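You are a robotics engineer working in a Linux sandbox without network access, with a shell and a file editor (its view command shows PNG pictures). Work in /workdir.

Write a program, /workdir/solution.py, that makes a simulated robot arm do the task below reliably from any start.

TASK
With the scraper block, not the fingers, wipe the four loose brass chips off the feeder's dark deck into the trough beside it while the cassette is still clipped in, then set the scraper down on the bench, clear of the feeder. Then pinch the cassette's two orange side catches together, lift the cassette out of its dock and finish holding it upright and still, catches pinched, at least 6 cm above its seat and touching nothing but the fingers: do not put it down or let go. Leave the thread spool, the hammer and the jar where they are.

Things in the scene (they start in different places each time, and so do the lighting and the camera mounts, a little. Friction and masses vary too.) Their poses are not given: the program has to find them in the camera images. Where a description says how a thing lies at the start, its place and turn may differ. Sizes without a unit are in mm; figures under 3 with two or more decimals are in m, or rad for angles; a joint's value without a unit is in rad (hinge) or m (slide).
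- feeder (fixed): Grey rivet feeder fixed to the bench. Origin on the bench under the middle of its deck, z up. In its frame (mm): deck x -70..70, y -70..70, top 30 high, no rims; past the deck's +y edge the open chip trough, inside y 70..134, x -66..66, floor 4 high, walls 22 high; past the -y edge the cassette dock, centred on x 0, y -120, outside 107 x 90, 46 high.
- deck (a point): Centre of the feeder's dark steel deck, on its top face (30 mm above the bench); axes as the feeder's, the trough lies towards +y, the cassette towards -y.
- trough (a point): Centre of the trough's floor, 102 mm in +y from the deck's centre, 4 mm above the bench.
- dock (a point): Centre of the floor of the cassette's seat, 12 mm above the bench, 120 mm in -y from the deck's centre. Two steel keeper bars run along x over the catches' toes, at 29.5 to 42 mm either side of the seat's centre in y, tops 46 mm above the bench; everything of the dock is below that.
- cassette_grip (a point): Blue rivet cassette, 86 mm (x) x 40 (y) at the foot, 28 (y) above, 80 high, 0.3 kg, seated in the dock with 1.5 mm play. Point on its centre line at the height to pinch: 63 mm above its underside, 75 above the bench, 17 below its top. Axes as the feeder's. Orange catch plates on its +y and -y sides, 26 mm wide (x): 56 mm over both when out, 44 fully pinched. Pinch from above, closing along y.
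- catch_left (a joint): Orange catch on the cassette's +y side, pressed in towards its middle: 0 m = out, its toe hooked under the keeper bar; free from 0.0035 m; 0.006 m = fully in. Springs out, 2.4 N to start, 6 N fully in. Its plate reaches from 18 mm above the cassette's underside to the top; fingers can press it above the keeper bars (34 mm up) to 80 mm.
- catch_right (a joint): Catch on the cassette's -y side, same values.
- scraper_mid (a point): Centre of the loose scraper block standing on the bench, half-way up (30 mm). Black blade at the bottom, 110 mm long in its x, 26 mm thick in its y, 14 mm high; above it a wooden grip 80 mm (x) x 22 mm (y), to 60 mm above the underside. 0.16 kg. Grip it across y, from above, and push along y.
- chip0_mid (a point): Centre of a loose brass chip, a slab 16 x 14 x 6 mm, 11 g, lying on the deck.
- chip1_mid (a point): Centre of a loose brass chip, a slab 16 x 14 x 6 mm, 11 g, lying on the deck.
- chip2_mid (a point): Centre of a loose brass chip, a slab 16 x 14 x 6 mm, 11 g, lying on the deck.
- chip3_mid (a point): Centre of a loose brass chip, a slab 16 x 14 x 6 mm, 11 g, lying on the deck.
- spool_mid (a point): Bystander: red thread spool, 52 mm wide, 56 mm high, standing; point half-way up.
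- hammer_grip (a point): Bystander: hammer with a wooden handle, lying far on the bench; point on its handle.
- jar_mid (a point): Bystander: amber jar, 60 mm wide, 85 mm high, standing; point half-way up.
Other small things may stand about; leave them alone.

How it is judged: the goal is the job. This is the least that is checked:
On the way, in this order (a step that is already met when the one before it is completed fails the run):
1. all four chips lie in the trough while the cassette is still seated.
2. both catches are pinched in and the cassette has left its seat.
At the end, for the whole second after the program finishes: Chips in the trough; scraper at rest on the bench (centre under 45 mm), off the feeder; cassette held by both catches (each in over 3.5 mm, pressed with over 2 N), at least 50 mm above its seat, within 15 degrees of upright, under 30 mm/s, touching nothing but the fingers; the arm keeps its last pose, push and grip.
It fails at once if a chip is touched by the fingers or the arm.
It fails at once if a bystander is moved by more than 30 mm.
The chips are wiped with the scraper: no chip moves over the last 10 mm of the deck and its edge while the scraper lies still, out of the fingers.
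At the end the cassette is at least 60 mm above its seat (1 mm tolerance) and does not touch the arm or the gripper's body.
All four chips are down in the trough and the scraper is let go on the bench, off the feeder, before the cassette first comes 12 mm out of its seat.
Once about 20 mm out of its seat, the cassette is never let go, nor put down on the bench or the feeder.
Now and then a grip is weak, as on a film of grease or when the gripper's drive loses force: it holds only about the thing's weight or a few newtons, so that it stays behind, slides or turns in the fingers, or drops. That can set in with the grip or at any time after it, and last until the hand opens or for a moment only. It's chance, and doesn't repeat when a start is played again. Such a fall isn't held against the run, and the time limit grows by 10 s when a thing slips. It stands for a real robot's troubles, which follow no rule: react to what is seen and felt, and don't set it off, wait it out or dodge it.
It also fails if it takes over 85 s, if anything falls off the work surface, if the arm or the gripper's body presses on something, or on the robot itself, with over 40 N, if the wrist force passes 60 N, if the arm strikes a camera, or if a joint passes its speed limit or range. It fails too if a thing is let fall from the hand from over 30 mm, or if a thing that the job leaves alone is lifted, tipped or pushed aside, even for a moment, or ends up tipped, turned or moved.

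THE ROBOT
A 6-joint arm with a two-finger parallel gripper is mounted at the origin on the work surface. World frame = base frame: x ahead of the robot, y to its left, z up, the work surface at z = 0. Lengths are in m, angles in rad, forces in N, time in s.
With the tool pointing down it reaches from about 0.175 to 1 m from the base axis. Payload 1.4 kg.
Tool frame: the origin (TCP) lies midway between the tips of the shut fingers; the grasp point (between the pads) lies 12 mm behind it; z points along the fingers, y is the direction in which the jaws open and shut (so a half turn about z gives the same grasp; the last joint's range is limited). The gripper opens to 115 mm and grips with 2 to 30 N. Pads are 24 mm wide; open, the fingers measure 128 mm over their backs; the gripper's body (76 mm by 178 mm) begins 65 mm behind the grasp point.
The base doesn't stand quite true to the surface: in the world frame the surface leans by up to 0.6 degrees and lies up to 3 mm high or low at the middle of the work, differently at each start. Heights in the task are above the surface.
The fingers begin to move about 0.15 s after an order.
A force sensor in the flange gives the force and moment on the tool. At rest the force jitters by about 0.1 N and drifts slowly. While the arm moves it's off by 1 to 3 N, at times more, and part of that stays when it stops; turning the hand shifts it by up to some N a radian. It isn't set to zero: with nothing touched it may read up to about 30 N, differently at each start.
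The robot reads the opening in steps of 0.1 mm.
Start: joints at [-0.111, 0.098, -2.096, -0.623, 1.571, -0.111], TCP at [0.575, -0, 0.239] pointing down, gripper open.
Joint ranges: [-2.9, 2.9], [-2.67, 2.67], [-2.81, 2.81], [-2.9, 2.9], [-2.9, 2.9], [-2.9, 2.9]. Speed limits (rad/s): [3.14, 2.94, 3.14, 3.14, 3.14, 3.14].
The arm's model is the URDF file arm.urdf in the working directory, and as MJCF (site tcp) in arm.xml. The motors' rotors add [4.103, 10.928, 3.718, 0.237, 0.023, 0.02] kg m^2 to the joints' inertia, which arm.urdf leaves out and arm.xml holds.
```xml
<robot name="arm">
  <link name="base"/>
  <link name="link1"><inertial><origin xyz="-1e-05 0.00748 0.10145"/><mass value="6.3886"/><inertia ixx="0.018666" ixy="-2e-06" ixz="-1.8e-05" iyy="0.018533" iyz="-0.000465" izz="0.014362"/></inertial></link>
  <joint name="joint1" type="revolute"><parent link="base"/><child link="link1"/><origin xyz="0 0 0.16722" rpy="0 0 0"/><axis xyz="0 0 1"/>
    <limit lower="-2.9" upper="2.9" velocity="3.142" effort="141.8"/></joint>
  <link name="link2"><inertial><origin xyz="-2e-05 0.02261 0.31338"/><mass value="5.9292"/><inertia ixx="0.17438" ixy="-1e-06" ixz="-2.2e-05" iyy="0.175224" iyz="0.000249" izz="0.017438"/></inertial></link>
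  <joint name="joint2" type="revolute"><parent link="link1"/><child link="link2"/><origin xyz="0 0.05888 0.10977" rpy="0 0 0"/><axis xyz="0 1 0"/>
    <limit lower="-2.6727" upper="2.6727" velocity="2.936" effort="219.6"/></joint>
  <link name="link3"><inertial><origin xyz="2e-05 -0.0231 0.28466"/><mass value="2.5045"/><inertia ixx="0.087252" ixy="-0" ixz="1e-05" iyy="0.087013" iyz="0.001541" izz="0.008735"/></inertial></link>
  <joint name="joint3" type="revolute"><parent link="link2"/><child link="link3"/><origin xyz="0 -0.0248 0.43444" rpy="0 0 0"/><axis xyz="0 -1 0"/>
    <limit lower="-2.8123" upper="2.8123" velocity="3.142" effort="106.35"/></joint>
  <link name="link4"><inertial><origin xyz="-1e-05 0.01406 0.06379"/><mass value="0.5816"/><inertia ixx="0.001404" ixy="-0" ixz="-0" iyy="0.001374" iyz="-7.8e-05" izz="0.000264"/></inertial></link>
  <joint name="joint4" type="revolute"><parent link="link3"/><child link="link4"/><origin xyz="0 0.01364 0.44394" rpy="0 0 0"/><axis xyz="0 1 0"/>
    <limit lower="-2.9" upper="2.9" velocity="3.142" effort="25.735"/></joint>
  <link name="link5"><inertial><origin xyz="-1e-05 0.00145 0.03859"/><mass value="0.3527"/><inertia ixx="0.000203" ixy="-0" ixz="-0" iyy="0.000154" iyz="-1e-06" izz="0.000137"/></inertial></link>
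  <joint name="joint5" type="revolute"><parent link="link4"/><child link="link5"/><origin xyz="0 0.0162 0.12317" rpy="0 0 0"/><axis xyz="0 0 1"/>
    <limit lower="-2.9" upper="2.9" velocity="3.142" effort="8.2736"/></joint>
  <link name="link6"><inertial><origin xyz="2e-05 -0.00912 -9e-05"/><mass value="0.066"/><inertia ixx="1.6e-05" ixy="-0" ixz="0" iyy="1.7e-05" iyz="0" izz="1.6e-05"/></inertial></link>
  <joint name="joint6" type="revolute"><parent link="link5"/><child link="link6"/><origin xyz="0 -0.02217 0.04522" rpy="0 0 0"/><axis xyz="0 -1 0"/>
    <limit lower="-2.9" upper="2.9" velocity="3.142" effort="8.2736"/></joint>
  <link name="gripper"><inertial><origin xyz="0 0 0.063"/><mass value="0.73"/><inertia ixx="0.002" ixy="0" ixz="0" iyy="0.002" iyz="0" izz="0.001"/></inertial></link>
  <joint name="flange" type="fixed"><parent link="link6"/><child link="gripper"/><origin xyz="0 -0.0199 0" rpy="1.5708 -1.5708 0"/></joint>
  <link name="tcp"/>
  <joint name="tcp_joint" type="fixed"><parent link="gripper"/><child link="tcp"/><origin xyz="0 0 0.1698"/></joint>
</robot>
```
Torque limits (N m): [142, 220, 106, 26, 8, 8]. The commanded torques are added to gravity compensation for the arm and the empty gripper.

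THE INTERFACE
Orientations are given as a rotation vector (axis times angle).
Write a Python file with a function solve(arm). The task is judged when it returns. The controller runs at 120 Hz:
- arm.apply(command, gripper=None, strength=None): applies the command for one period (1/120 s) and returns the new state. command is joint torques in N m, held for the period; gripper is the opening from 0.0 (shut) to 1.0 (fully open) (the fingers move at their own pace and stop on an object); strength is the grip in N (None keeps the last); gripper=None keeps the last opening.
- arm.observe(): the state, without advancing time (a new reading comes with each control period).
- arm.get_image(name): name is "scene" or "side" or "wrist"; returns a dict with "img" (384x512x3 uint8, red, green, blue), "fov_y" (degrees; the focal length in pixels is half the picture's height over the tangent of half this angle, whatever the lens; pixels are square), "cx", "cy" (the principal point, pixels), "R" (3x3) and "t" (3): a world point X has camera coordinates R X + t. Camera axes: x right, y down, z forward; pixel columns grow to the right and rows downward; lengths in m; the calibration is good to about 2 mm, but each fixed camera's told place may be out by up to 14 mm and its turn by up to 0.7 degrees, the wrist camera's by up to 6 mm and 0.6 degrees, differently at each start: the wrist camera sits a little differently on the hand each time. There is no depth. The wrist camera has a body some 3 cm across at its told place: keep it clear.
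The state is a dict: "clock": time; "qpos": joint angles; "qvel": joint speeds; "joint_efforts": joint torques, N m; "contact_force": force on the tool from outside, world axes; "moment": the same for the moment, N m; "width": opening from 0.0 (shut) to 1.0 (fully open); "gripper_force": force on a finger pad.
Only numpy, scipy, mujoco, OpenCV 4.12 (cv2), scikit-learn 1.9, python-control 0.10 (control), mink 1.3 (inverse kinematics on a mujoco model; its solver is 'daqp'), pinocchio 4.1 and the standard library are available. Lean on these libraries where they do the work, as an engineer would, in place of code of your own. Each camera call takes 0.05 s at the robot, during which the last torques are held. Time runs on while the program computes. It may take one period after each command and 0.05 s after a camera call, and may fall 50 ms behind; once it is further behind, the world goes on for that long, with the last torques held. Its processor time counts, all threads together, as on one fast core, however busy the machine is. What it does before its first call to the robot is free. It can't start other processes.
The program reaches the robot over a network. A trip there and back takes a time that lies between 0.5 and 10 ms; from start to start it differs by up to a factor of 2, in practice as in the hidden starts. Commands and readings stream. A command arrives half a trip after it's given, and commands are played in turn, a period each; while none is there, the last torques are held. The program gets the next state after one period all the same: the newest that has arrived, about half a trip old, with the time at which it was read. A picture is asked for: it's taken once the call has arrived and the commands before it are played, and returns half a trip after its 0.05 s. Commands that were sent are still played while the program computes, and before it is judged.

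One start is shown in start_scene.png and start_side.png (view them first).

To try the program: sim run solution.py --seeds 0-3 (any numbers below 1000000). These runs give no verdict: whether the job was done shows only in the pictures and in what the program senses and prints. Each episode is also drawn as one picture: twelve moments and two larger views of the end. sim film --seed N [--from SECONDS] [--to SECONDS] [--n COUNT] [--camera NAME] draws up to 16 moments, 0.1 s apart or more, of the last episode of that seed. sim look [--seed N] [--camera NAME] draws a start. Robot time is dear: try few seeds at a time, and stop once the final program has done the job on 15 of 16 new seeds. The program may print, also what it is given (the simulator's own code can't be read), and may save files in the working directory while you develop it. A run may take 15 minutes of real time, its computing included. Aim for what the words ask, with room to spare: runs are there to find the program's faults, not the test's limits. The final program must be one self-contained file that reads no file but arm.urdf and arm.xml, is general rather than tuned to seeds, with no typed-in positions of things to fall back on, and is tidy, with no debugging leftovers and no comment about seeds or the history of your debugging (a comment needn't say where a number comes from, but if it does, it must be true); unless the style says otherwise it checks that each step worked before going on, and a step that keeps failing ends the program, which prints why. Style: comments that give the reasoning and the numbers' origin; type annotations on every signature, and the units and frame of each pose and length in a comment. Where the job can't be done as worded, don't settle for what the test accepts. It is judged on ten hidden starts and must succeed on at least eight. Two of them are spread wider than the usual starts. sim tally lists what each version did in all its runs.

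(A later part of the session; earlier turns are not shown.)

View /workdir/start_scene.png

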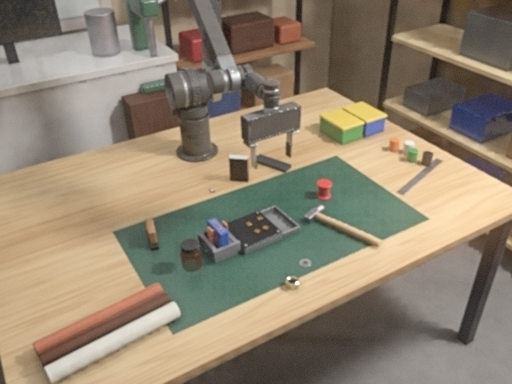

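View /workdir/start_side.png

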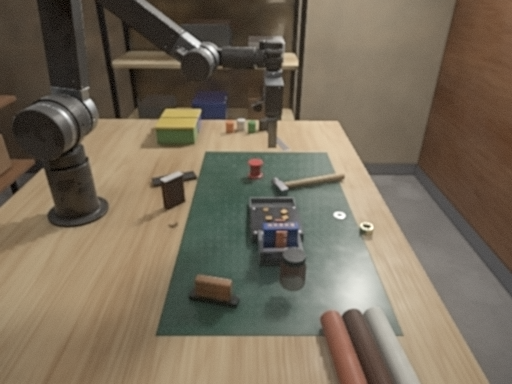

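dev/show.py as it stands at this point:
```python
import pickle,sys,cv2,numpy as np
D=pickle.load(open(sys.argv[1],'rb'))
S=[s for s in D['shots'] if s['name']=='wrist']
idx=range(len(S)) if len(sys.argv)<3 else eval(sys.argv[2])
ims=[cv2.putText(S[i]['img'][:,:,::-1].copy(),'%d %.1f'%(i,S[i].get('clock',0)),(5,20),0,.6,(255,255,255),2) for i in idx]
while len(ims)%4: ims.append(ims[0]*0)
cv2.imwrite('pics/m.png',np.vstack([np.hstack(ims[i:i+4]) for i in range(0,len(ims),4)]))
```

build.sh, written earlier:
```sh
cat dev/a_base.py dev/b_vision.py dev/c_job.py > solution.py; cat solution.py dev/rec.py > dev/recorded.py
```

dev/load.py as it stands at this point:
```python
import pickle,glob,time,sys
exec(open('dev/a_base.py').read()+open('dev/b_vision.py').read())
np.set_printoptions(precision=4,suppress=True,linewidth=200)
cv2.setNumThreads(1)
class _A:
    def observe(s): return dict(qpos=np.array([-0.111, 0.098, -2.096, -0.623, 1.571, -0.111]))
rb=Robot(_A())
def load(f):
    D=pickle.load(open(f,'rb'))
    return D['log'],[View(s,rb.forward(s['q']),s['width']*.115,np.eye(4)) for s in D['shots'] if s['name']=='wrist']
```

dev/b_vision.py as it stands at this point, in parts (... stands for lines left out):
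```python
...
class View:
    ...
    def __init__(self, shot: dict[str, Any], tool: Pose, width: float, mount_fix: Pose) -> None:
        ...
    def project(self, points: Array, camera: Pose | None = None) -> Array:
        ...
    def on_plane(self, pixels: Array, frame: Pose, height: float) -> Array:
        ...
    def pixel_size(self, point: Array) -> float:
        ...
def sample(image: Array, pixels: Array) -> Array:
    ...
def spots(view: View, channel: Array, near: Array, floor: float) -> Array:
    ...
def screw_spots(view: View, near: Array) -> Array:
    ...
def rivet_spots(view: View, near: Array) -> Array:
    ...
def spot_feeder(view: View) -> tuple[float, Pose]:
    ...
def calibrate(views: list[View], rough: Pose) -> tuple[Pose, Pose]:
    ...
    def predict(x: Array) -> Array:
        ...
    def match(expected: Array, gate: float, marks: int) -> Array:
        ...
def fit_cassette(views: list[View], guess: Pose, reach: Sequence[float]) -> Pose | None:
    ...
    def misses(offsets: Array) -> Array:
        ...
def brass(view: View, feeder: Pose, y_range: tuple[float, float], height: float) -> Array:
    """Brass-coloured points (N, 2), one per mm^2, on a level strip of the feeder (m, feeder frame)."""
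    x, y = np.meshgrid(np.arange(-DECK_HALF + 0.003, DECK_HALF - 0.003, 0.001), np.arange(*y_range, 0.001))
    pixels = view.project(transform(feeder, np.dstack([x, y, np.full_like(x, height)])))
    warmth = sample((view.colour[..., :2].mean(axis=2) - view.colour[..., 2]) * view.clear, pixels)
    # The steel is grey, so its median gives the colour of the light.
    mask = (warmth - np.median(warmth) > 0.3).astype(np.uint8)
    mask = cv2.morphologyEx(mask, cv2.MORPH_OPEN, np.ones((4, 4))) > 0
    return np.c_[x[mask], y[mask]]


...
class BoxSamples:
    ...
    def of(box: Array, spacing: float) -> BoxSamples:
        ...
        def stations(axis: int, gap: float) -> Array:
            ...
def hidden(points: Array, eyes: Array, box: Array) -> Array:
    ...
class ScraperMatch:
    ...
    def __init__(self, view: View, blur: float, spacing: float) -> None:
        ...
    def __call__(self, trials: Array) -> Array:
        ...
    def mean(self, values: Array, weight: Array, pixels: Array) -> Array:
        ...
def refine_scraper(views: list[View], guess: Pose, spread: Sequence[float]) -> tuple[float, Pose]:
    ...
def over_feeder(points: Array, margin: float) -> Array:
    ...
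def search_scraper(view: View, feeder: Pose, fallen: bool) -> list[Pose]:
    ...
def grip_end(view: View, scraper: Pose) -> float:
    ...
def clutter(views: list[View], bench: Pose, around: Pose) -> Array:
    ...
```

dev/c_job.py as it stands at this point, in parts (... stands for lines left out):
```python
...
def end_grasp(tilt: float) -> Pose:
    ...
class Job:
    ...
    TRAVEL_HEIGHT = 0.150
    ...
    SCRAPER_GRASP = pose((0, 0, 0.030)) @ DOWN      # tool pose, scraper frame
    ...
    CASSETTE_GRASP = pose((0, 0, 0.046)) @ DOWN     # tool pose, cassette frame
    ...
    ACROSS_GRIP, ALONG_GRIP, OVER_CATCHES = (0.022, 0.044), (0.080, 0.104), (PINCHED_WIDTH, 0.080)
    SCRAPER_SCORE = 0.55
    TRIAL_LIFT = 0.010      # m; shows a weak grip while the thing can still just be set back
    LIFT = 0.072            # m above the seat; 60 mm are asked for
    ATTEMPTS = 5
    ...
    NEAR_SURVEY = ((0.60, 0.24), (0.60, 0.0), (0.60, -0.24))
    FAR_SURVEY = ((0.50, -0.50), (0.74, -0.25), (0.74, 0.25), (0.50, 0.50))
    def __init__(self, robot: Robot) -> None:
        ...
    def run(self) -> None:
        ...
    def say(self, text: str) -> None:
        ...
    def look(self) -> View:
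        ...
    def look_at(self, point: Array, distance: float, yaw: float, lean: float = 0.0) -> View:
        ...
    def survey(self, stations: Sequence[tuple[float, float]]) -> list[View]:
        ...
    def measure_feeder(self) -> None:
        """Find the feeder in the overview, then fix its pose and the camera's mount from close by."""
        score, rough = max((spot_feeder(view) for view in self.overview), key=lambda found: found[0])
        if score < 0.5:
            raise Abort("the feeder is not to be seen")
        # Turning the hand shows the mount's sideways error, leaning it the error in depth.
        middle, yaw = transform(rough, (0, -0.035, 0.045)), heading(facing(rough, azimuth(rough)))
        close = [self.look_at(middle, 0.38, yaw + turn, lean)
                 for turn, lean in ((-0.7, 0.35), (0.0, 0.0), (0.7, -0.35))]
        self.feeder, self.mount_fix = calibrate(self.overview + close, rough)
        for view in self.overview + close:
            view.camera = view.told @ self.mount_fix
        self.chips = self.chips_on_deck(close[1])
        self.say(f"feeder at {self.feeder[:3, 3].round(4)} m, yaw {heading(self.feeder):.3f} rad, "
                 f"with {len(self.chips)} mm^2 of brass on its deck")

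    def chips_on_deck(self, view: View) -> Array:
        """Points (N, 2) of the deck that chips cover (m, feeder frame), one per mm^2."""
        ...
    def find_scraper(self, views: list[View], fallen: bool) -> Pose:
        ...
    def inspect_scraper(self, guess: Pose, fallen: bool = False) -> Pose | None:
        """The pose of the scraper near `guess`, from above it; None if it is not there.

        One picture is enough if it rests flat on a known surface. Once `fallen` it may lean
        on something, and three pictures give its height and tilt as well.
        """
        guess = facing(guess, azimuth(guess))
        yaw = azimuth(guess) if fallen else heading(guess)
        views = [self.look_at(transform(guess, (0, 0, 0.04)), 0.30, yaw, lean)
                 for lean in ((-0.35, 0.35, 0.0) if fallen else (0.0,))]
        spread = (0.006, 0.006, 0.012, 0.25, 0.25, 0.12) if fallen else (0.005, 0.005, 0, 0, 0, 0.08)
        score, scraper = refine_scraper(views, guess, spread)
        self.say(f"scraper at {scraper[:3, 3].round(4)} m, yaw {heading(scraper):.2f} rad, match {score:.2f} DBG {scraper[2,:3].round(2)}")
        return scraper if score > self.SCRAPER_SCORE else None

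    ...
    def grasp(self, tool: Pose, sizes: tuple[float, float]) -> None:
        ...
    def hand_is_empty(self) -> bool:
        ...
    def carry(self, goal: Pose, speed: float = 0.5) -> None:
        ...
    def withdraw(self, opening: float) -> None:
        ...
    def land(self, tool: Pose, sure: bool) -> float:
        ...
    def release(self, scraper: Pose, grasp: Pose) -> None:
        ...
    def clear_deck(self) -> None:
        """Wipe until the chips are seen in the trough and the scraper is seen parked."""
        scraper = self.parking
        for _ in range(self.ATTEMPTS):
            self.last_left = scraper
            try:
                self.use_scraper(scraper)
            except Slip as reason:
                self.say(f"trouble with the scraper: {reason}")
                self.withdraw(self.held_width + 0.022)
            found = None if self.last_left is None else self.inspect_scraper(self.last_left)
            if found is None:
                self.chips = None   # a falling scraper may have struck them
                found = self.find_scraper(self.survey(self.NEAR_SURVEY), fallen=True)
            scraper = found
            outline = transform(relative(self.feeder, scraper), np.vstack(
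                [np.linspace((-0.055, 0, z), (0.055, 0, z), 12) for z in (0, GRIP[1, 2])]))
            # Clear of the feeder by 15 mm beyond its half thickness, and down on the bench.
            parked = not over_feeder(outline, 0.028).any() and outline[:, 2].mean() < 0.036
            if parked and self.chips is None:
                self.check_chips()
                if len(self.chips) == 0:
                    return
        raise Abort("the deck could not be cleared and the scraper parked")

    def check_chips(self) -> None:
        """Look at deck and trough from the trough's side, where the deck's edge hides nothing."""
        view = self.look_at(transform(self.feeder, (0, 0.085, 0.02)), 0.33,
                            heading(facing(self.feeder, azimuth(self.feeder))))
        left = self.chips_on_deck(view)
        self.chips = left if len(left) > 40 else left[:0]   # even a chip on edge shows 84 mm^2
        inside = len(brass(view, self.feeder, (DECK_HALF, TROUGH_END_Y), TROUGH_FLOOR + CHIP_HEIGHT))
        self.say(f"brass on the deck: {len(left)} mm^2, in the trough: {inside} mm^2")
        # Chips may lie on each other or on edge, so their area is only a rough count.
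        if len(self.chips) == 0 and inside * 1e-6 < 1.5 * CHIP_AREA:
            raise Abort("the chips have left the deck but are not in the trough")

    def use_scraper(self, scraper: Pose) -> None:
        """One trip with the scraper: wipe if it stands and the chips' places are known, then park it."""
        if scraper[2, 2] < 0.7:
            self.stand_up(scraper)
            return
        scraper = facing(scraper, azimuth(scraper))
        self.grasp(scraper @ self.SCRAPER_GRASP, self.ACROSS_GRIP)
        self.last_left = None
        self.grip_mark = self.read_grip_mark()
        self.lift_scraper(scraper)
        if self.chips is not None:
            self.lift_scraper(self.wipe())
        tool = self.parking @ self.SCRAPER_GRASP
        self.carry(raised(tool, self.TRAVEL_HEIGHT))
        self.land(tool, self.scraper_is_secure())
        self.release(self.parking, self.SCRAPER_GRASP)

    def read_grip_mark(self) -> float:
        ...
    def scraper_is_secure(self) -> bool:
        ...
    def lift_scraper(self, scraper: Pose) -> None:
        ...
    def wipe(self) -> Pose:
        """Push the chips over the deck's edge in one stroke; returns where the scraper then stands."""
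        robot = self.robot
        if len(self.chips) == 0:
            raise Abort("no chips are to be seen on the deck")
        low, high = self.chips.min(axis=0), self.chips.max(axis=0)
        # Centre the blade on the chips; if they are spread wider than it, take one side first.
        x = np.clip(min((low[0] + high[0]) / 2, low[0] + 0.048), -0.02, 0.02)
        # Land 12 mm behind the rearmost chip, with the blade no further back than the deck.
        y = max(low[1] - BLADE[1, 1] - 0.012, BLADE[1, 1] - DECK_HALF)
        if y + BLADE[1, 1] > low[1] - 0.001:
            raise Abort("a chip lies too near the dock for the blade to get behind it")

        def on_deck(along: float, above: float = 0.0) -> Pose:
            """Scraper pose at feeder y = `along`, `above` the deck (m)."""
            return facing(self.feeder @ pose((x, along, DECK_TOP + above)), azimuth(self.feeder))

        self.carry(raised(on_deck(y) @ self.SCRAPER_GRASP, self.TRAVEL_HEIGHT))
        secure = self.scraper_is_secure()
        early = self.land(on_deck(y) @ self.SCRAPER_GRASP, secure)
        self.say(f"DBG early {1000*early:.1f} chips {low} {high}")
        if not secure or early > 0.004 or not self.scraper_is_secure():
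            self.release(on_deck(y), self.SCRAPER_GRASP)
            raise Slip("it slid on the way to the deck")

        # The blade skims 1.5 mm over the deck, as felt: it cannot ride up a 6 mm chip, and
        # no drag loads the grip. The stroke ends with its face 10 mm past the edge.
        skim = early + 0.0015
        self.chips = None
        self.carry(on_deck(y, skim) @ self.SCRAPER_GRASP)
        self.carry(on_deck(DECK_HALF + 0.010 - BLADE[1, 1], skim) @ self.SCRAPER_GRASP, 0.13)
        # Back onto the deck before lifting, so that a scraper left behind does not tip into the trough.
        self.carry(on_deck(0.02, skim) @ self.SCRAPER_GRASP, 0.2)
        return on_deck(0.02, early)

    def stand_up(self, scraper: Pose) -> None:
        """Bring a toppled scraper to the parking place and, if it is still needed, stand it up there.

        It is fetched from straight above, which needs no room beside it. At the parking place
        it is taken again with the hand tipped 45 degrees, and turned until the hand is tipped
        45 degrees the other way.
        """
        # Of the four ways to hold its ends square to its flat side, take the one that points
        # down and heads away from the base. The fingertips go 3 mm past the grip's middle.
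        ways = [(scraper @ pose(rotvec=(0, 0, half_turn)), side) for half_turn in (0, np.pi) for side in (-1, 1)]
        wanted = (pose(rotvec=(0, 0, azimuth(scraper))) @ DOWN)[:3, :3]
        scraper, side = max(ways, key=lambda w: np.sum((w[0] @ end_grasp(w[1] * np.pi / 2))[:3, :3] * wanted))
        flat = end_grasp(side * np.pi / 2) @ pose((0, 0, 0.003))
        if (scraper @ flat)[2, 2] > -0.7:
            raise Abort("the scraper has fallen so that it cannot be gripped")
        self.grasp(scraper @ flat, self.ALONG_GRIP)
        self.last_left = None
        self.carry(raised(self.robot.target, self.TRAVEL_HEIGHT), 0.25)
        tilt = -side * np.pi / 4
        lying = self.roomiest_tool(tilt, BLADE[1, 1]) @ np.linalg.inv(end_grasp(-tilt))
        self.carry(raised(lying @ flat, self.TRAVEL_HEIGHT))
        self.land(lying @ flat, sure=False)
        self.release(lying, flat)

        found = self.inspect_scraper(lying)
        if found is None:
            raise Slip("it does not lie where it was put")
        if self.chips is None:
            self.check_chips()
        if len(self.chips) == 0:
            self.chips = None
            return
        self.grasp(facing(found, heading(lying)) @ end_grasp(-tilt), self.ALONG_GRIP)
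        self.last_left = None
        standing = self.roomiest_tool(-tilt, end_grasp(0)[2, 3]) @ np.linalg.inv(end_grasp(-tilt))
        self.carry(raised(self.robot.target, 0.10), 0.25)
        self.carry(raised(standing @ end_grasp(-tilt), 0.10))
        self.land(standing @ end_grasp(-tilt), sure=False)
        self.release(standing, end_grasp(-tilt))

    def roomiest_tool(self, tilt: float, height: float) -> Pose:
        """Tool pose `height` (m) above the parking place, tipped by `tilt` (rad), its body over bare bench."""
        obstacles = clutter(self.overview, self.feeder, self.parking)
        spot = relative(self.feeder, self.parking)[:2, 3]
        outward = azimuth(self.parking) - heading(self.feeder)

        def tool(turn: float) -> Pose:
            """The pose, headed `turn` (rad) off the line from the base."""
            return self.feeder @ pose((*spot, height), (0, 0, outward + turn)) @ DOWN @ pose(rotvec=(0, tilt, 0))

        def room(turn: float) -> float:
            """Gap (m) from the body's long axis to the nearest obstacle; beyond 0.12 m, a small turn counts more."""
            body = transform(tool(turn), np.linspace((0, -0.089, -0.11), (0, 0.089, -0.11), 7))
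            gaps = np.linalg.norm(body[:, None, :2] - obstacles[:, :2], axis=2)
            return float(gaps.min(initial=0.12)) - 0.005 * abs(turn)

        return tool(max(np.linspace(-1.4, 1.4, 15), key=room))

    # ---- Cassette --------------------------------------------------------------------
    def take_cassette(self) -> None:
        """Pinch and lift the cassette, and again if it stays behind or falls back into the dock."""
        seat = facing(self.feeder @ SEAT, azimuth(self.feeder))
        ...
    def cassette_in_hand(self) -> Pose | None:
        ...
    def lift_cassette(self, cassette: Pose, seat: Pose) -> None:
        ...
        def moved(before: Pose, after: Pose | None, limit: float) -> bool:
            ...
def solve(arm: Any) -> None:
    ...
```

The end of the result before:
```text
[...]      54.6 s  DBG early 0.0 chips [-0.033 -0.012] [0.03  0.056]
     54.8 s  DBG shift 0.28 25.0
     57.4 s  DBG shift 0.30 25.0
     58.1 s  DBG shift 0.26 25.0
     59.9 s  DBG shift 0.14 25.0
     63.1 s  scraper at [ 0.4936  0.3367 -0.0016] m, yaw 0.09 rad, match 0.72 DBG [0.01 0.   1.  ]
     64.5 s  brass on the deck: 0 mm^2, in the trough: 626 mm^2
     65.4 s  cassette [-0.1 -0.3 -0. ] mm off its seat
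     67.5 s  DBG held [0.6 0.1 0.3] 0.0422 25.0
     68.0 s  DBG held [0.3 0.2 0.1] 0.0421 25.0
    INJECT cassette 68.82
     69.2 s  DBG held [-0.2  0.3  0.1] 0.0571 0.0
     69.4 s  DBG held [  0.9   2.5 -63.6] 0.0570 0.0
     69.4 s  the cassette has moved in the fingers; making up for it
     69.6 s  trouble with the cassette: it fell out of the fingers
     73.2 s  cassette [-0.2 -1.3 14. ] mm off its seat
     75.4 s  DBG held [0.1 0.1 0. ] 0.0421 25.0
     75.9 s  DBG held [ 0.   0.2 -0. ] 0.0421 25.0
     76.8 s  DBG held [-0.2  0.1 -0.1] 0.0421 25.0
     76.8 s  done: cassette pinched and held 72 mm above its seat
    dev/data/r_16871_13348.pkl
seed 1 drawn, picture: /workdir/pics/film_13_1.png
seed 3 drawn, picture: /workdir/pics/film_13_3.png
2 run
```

```bash
cd /workdir; python dev/show.py dev/data/r_16871_13348.pkl "[0,1,2,10,11,13,14,15,17,18,28,33,34,35,37,38]"; sim film --seed 3 --from 26 --to 47 --n 16 --camera side
```

View /workdir/pics/m.png

```text
picture: /workdir/pics/part_0_3.png
```

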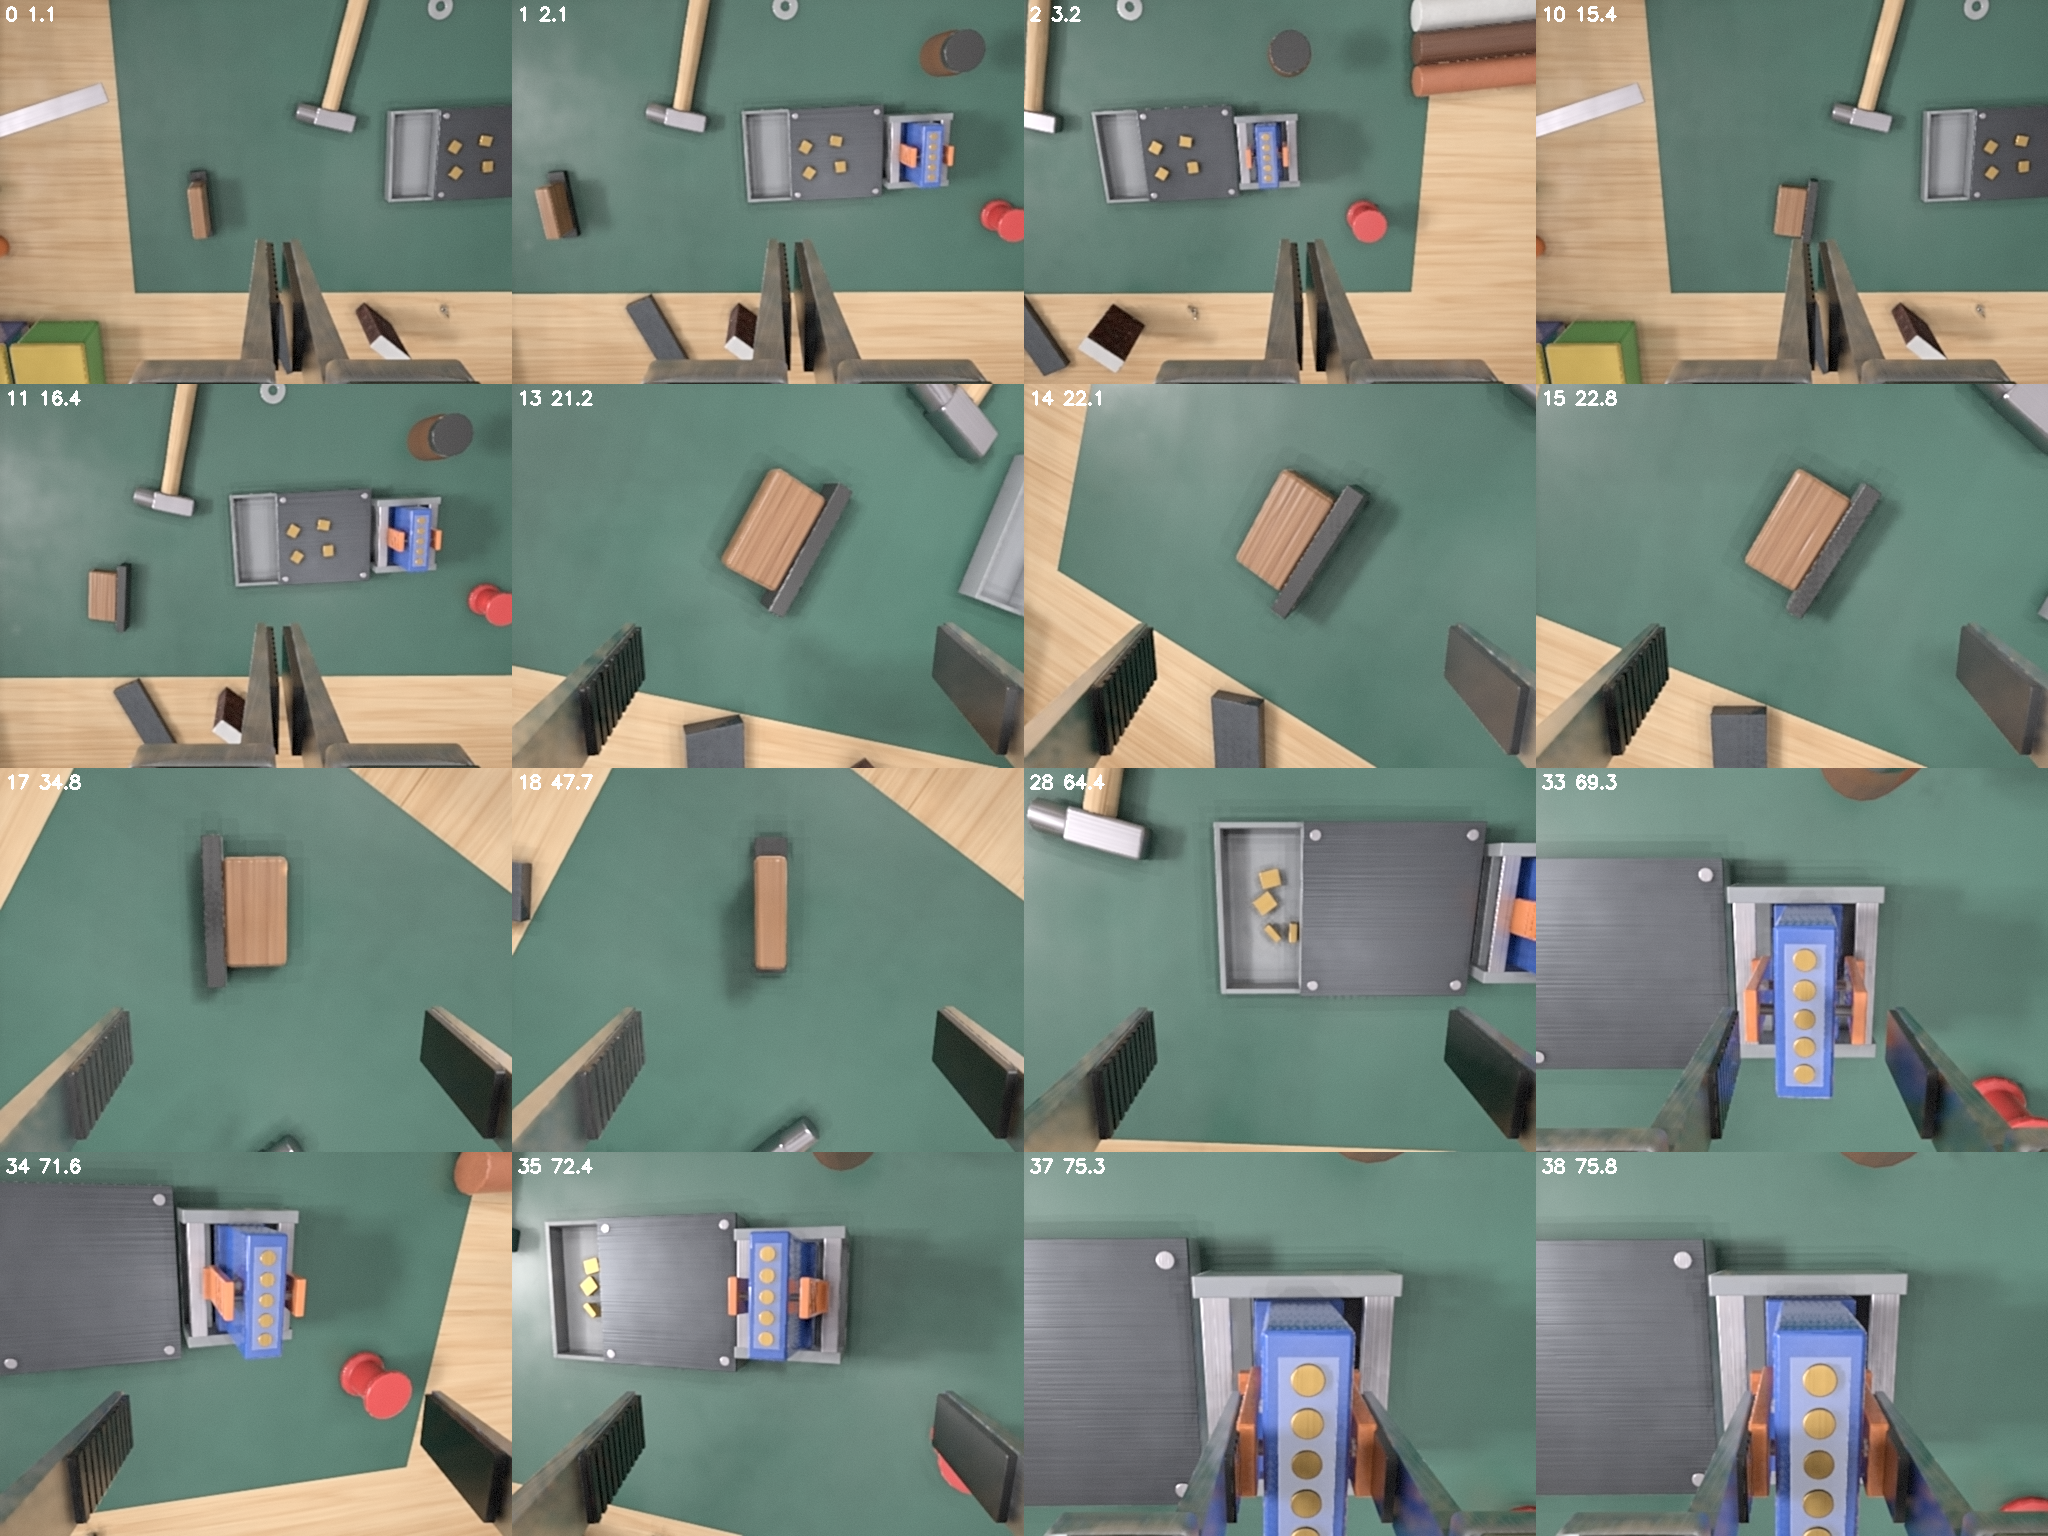

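View /workdir/pics/part_0_3.png

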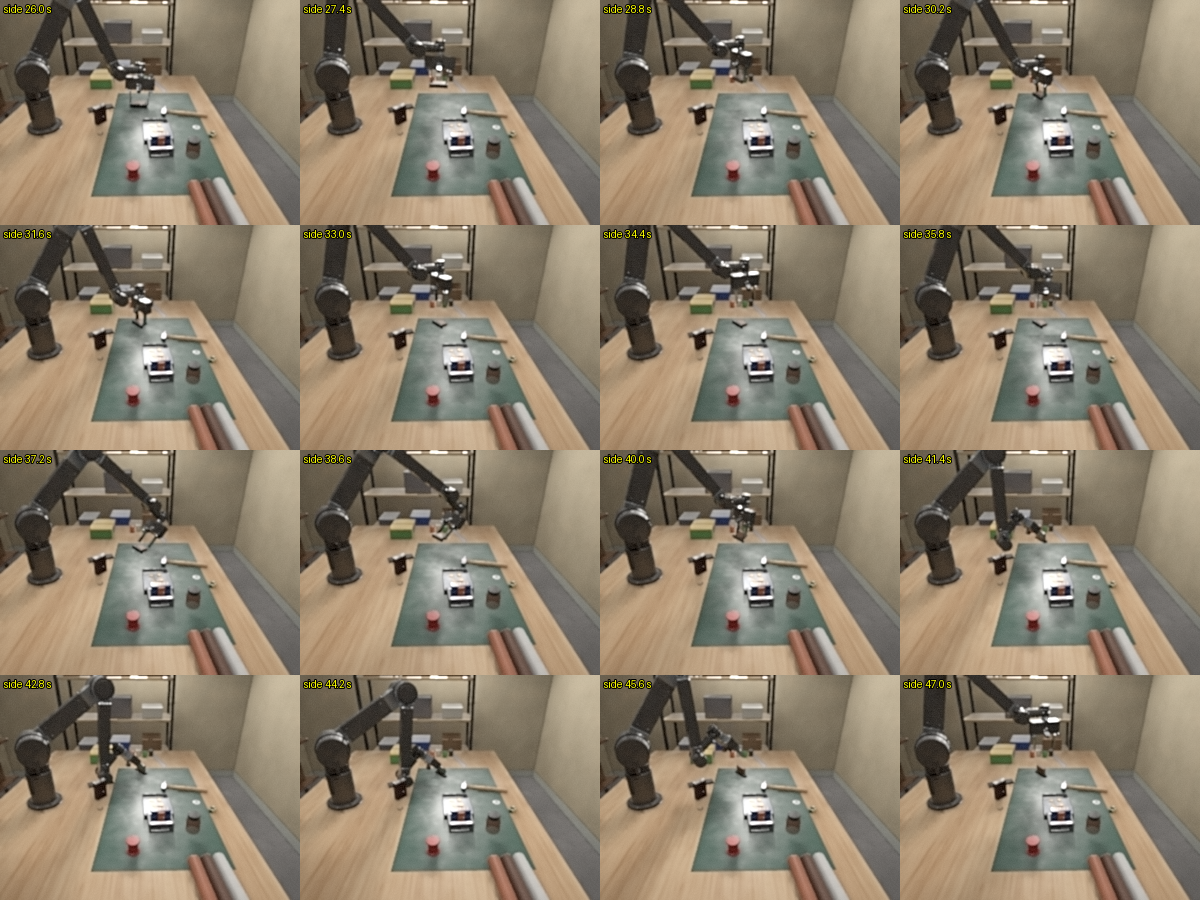

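```bash
cd /workdir; python - <<'E'
def rep(s,a,b):
    assert s.count(a)==1,(s.count(a),a); return s.replace(a,b)
b=open('dev/b_vision.py').read()
b=rep(b,'''    warmth = sample((view.colour[..., :2].mean(axis=2) - view.colour[..., 2]) * view.clear, pixels)
    # The steel is grey, so its median gives the colour of the light.
    mask = (warmth - np.median(warmth) > 0.2).astype(np.uint8)
    mask = cv2.morphologyEx(mask, cv2.MORPH_OPEN, np.ones((4, 4))) > 0
'''.replace('0.2)','0.3)'),'''    tint = sample((view.colour[..., :2].mean(axis=2) - view.colour[..., 2]) * view.clear, pixels)
    warmth = sample(view.warmth * view.clear, pixels)
    # The steel is grey, so its median gives the colour of the light. The first test holds
    # in shade, the second in glare.
    mask = (tint - np.median(tint) > 0.3) | (warmth - np.median(warmth) > 55)
    mask = cv2.morphologyEx(mask.astype(np.uint8), cv2.MORPH_OPEN, np.ones((4, 4))) > 0
''')
open('dev/b_vision.py','w').write(b)
c=open('dev/c_job.py').read()
c=rep(c,'''        spread = (0.006, 0.006, 0.012, 0.25, 0.25, 0.12) if fallen else (0.005, 0.005, 0, 0, 0, 0.08)
        score, scraper = refine_scraper(views, guess, spread)
''','''        score, scraper = refine_scraper(views, guess, (0.008, 0.008, 0, 0, 0, 0.15))
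        score, scraper = max((score, scraper), refine_scraper(views, scraper, (0.003, 0.003, 0, 0, 0, 0.05)),
                             key=lambda found: found[0])
        if fallen:
            # Tilt is seen only roughly, so it counts as flat unless a free fit is clearly better.
            free = refine_scraper(views, scraper, (0.006, 0.006, 0.012, 0.3, 0.3, 0.12))
            free = refine_scraper(views, free[1], (0.003, 0.003, 0.005, 0.12, 0.12, 0.05))
            self.say(f"DBG flat {score:.2f} free {free[0]:.2f} {free[1][:3].round(3).tolist()}")
            score, scraper = free if free[0] > score + 0.04 else (score, scraper)
''')
c=rep(c,'''                self.check_chips()
                if len(self.chips) == 0:
                    return
''','''                self.check_chips()
            if parked and len(self.chips) == 0:
                return
''')
c=rep(c,"        if self.chips is not None:\n            self.lift_scraper","        if self.chips is not None and len(self.chips) > 0:\n            self.lift_scraper")
c=rep(c,'''        if len(self.chips) == 0:
            raise Abort("no chips are to be seen on the deck")
''','')
c=rep(c,'''mm^2 of brass on its deck")
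''','''mm^2 of brass on its deck")
        if len(self.chips) * 1e-6 < 2 * CHIP_AREA:
            raise Abort("the chips are not to be seen on the deck")
''')
c=rep(c,"            self.chips = None\n            return\n","            return\n")
c=rep(c,"1.5 * CHIP_AREA","CHIP_AREA")
c=rep(c,'''        # Land 12 mm behind the rearmost chip, with the blade no further back than the deck.
        y = max(low[1] - BLADE[1, 1] - 0.012, BLADE[1, 1] - DECK_HALF)''','''        # Land on the deck's rear third, 12 mm or more behind the chips if the deck reaches that far.
        y = np.clip(low[1] - BLADE[1, 1] - 0.012, BLADE[1, 1] - DECK_HALF, -0.040)''')
c=rep(c,'''        return tool(max(np.linspace(-1.4, 1.4, 15), key=room))''','''        # Fingers that point away from the base would bring the forearm's end down to the bench.
        turns = [turn for turn in np.linspace(-2.0, 2.0, 21) if np.sin(tilt) * np.cos(turn) < 0.2]
        return tool(max(turns, key=room))''')
open('dev/c_job.py','w').write(c)
E
sh dev/build.sh
cat > dev/fault2.py <<'E'


# dev only: weaken the drive until the hand next opens
_G=dict(on=False,used=False,t0=0,prev=1)
_FAULT=FAULT
def FAULT(st,g,s):
    g,s=_FAULT(st,g,s)
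    if g is None: return g,s
    t=st['clock'];w=st['width']*115
    if g==0 and _G['prev']>0:_G['t0']=t
    _G['prev']=g
    if g==0 and not _G['used'] and 40<w<45 and t>_G['t0']+WEAK: _G['on']=_G['used']=True;print('INJECT weak',round(t,2))
    if g>0:_G['on']=False
    return g,(2.0 if _G['on'] else s)
E
(cat dev/recorded.py dev/fault.py dev/fault2.py; echo "PLAN={'scraper':(20,24,2.6)};WEAK=1.5") > dev/faulty.py; sim run dev/faulty.py --seeds 5,7,10
```

```text
seed 5: stopped at 26.12 s: the force at the wrist passed 60 N (26.12 s, 3.58 s of it while the program computed)
  peaks (forces smoothed over 0.04 s; joint_speed as a share of its limit): {'wrist_N': 61.5, 'joint_speed': 0.59}
  printed:
    feeder: 49 marks agree; camera mount corrected by [-2.4  4.6 -1.1] mm
      6.0 s  feeder at [ 0.5383 -0.0104 -0.0014] m, yaw -0.128 rad, with 1276 mm^2 of brass on its deck
      6.0 s  DBG candidates [(0.65, [0.6, 0.369, 0.002]), (0.64, [0.598, 0.369, 0.002]), (0.52, [0.737, 0.206, 0.0]), (0.52, [0.722, -0.474, -0.005]), (0.47, [0.734, 0.197, 0.0]), (0.47, [0.741, -0.537, -0.006])]
      8.1 s  scraper at [0.6003 0.3671 0.0018] m, yaw 0.17 rad, match 0.71 DBG [0.   0.01 1.  ]
     11.1 s  DBG shift 0.01 25.0
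     11.9 s  DBG shift 0.10 25.0
    INJECT scraper 12.59
     13.3 s  trouble with the scraper: it fell out of the fingers
     17.3 s  DBG candidates [(0.6, [0.585, 0.12, 0.043]), (0.6, [0.586, 0.13, 0.043]), (0.59, [0.578, 0.042, 0.042]), (0.57, [0.581, 0.122, 0.043]), (0.57, [0.578, 0.054, 0.042]), (0.56, [0.579, 0.099, 0.03])]
     22.2 s  DBG flat 0.46 free 0.63 [[0.994, -0.07, -0.088, 0.58], [-0.111, -0.468, -0.877, 0.129], [0.02, 0.881, -0.472, 0.038]]
     22.2 s  scraper at [0.5803 0.1288 0.0383] m, yaw -0.11 rad, match 0.63 DBG [ 0.02  0.88 -0.47]
seed 7: ran (77.78 s, 3.81 s of it while the program computed)
  peaks (forces smoothed over 0.04 s; joint_speed as a share of its limit): {'wrist_N': 6.69, 'joint_speed': 0.6}
  printed:
    feeder: 50 marks agree; camera mount corrected by [1.6 0.9 1. ] mm
      6.1 s  feeder at [0.6127 0.0278 0.0021] m, yaw -0.165 rad, with 1167 mm^2 of brass on its deck
      6.1 s  DBG candidates [(0.63, [0.458, 0.356, 0.004]), (0.6, [0.458, 0.355, 0.004]), (0.54, [0.617, 0.265, 0.004]), (0.5, [0.286, 0.032, 0.001]), (0.49, [0.707, -0.441, -0.001]), (0.47, [0.621, 0.259, 0.004])]
      8.1 s  scraper at [0.4582 0.3553 0.004 ] m, yaw 0.33 rad, match 0.73 DBG [0.01 0.01 1.  ]
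     11.0 s  DBG shift 0.03 25.0
     11.9 s  DBG shift 0.00 25.0
    INJECT scraper 12.59
     13.2 s  trouble with the scraper: it fell out of the fingers
     17.7 s  DBG candidates [(0.73, [0.542, 0.022, 0.015]), (0.66, [0.543, 0.035, 0.015]), (0.66, [0.549, 0.025, 0.045]), (0.63, [0.525, -0.036, 0.014]), (0.57, [0.551, -0.022, 0.032]), (0.52, [0.617, 0.265, 0.004])]
     22.5 s  DBG flat 0.36 free 0.66 [[0.971, -0.045, -0.237, 0.549], [-0.24, -0.101, -0.965, 0.024], [0.019, 0.994, -0.109, 0.045]]
     22.5 s  scraper at [0.5495 0.0241 0.0451] m, yaw -0.24 rad, match 0.66 DBG [ 0.02  0.99 -0.11]
     35.9 s  scraper at [0.4731 0.3244 0.0168] m, yaw 0.42 rad, match 0.70 DBG [ 0.01 -1.    0.01]
     37.0 s  brass on the deck: 1186 mm^2, in the trough: 0 mm^2
     51.6 s  scraper at [0.4588 0.3559 0.004 ] m, yaw 0.29 rad, match 0.73 DBG [0.01 0.01 1.  ]
     54.5 s  DBG shift 0.12 25.0
     55.3 s  DBG shift 0.06 25.0
     57.0 s  DBG shift 0.04 25.0
     58.1 s  DBG early -0.2 chips [-0.026 -0.01 ] [0.035 0.069]
     58.2 s  DBG shift 0.05 25.0
     60.9 s  DBG shift 0.07 25.0
     61.6 s  DBG shift 0.06 25.0
     63.0 s  DBG shift 0.03 25.0
     66.3 s  scraper at [0.4586 0.3557 0.004 ] m, yaw 0.33 rad, match 0.73 DBG [0.01 0.01 1.  ]
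     67.5 s  brass on the deck: 0 mm^2, in the trough: 665 mm^2
     68.5 s  cassette [ 0.1 -0.4 -0. ] mm off its seat
     70.5 s  DBG held [ 0.3  0.2 -0.2] 0.0422 25.0
     71.0 s  DBG held [-0.1  0.2 -0.6] 0.0421 25.0
    INJECT weak 71.36
     72.2 s  DBG held [ -0.8   0.2 -19.1] 0.0556 2.0
     72.2 s  the cassette has moved in the fingers; making up for it
     72.8 s  DBG held [ -0.7   0.2 -19. ] 0.0556 2.0
     73.0 s  DBG held [ -0.7   0.2 -19. ] 0.0556 2.0
     73.2 s  DBG held [ -0.7   0.2 -18.9] 0.0556 2.0
     73.4 s  DBG held [ -0.7   0.2 -19. ] 0.0556 2.0
     73.6 s  DBG held [ -0.7   0.2 -19.1] 0.0556 2.0
     73.7 s  DBG held [ -0.7   0.2 -19. ] 0.0556 2.0
     73.9 s  DBG held [ -0.7   0.2 -19.1] 0.0556 2.0
     74.1 s  DBG held [ -0.7   0.3 -19. ] 0.0556 2.0
     74.3 s  DBG held [ -0.8   0.2 -19.1] 0.0556 2.0
     74.5 s  DBG held [ -0.8   0.2 -19.1] 0.0556 2.0
     74.7 s  DBG held [ -0.8   0.2 -19.1] 0.0556 2.0
     74.9 s  DBG held [ -0.8   0.  -19.1] 0.0556 2.0
     75.0 s  DBG held [ -0.7   0.1 -19. ] 0.0556 2.0
     75.3 s  DBG held [ -0.7   0.2 -19. ] 0.0556 2.0
     75.5 s  DBG held [ -0.6   0.2 -19. ] 0.0556 2.0
     75.6 s  DBG held [ -0.7   0.2 -19.1] 0.0556 2.0
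     75.8 s  DBG held [ -0.7   0.2 -19.1] 0.0556 2.0
     76.0 s  DBG held [ -0.7   0.2 -19. ] 0.0556 2.0
     76.2 s  DBG held [ -0.7   0.2 -19.1] 0.0556 2.0
    stopped: the cassette is in the hand, but not pinched and at rest; it may not be put down again
    dev/data/r_17135_19362.pkl
seed 10: ran (25.62 s, 3.1 s of it while the program computed)
  peaks (forces smoothed over 0.04 s; joint_speed as a share of its limit): {'wrist_N': 2.82, 'joint_speed': 0.6}
  printed:
    feeder: 51 marks agree; camera mount corrected by [ 2.7 -1.8 -4.2] mm
      6.1 s  feeder at [0.5319 0.0169 0.0024] m, yaw -0.211 rad, with 1220 mm^2 of brass on its deck
      6.1 s  DBG candidates [(0.65, [0.559, 0.293, 0.003]), (0.61, [0.557, 0.291, 0.003]), (0.48, [0.284, 0.031, 0.004]), (0.47, [0.711, 0.143, 0.001]), (0.46, [0.706, -0.442, -0.001]), (0.44, [0.75, 0.129, 0.001])]
      7.8 s  scraper at [0.5572 0.2916 0.0034] m, yaw -0.01 rad, match 0.71 DBG [-0.01  0.    1.  ]
     10.7 s  DBG shift 0.06 25.0
     11.6 s  DBG shift 0.03 25.0
    INJECT scraper 12.25
     12.9 s  trouble with the scraper: it fell out of the fingers
     17.5 s  DBG candidates [(0.76, [0.536, 0.003, 0.045]), (0.67, [0.518, -0.069, 0.045]), (0.66, [0.517, -0.071, 0.045]), (0.66, [0.537, 0.003, 0.045]), (0.63, [0.534, 0.003, 0.045]), (0.62, [0.531, -0.022, 0.032])]
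     21.9 s  DBG flat 0.65 free 0.70 [[0.973, -0.018, -0.231, 0.536], [-0.231, -0.155, -0.96, 0.004], [-0.018, 0.988, -0.155, 0.046]]
     21.9 s  scraper at [0.5356 0.0039 0.0456] m, yaw -0.23 rad, match 0.70 DBG [-0.02  0.99 -0.16]
    stopped: the hand ran into something at [ 0.526 -0.039  0.098]
    dev/data/r_17040_19363.pkl
seed 5 drawn, picture: /workdir/pics/film_16_5.png
seed 7 drawn, picture: /workdir/pics/film_16_7.png
seed 10 drawn, picture: /workdir/pics/film_16_10.png
3 run
```

View /workdir/pics/film_16_5.png

View /workdir/pics/film_16_10.png

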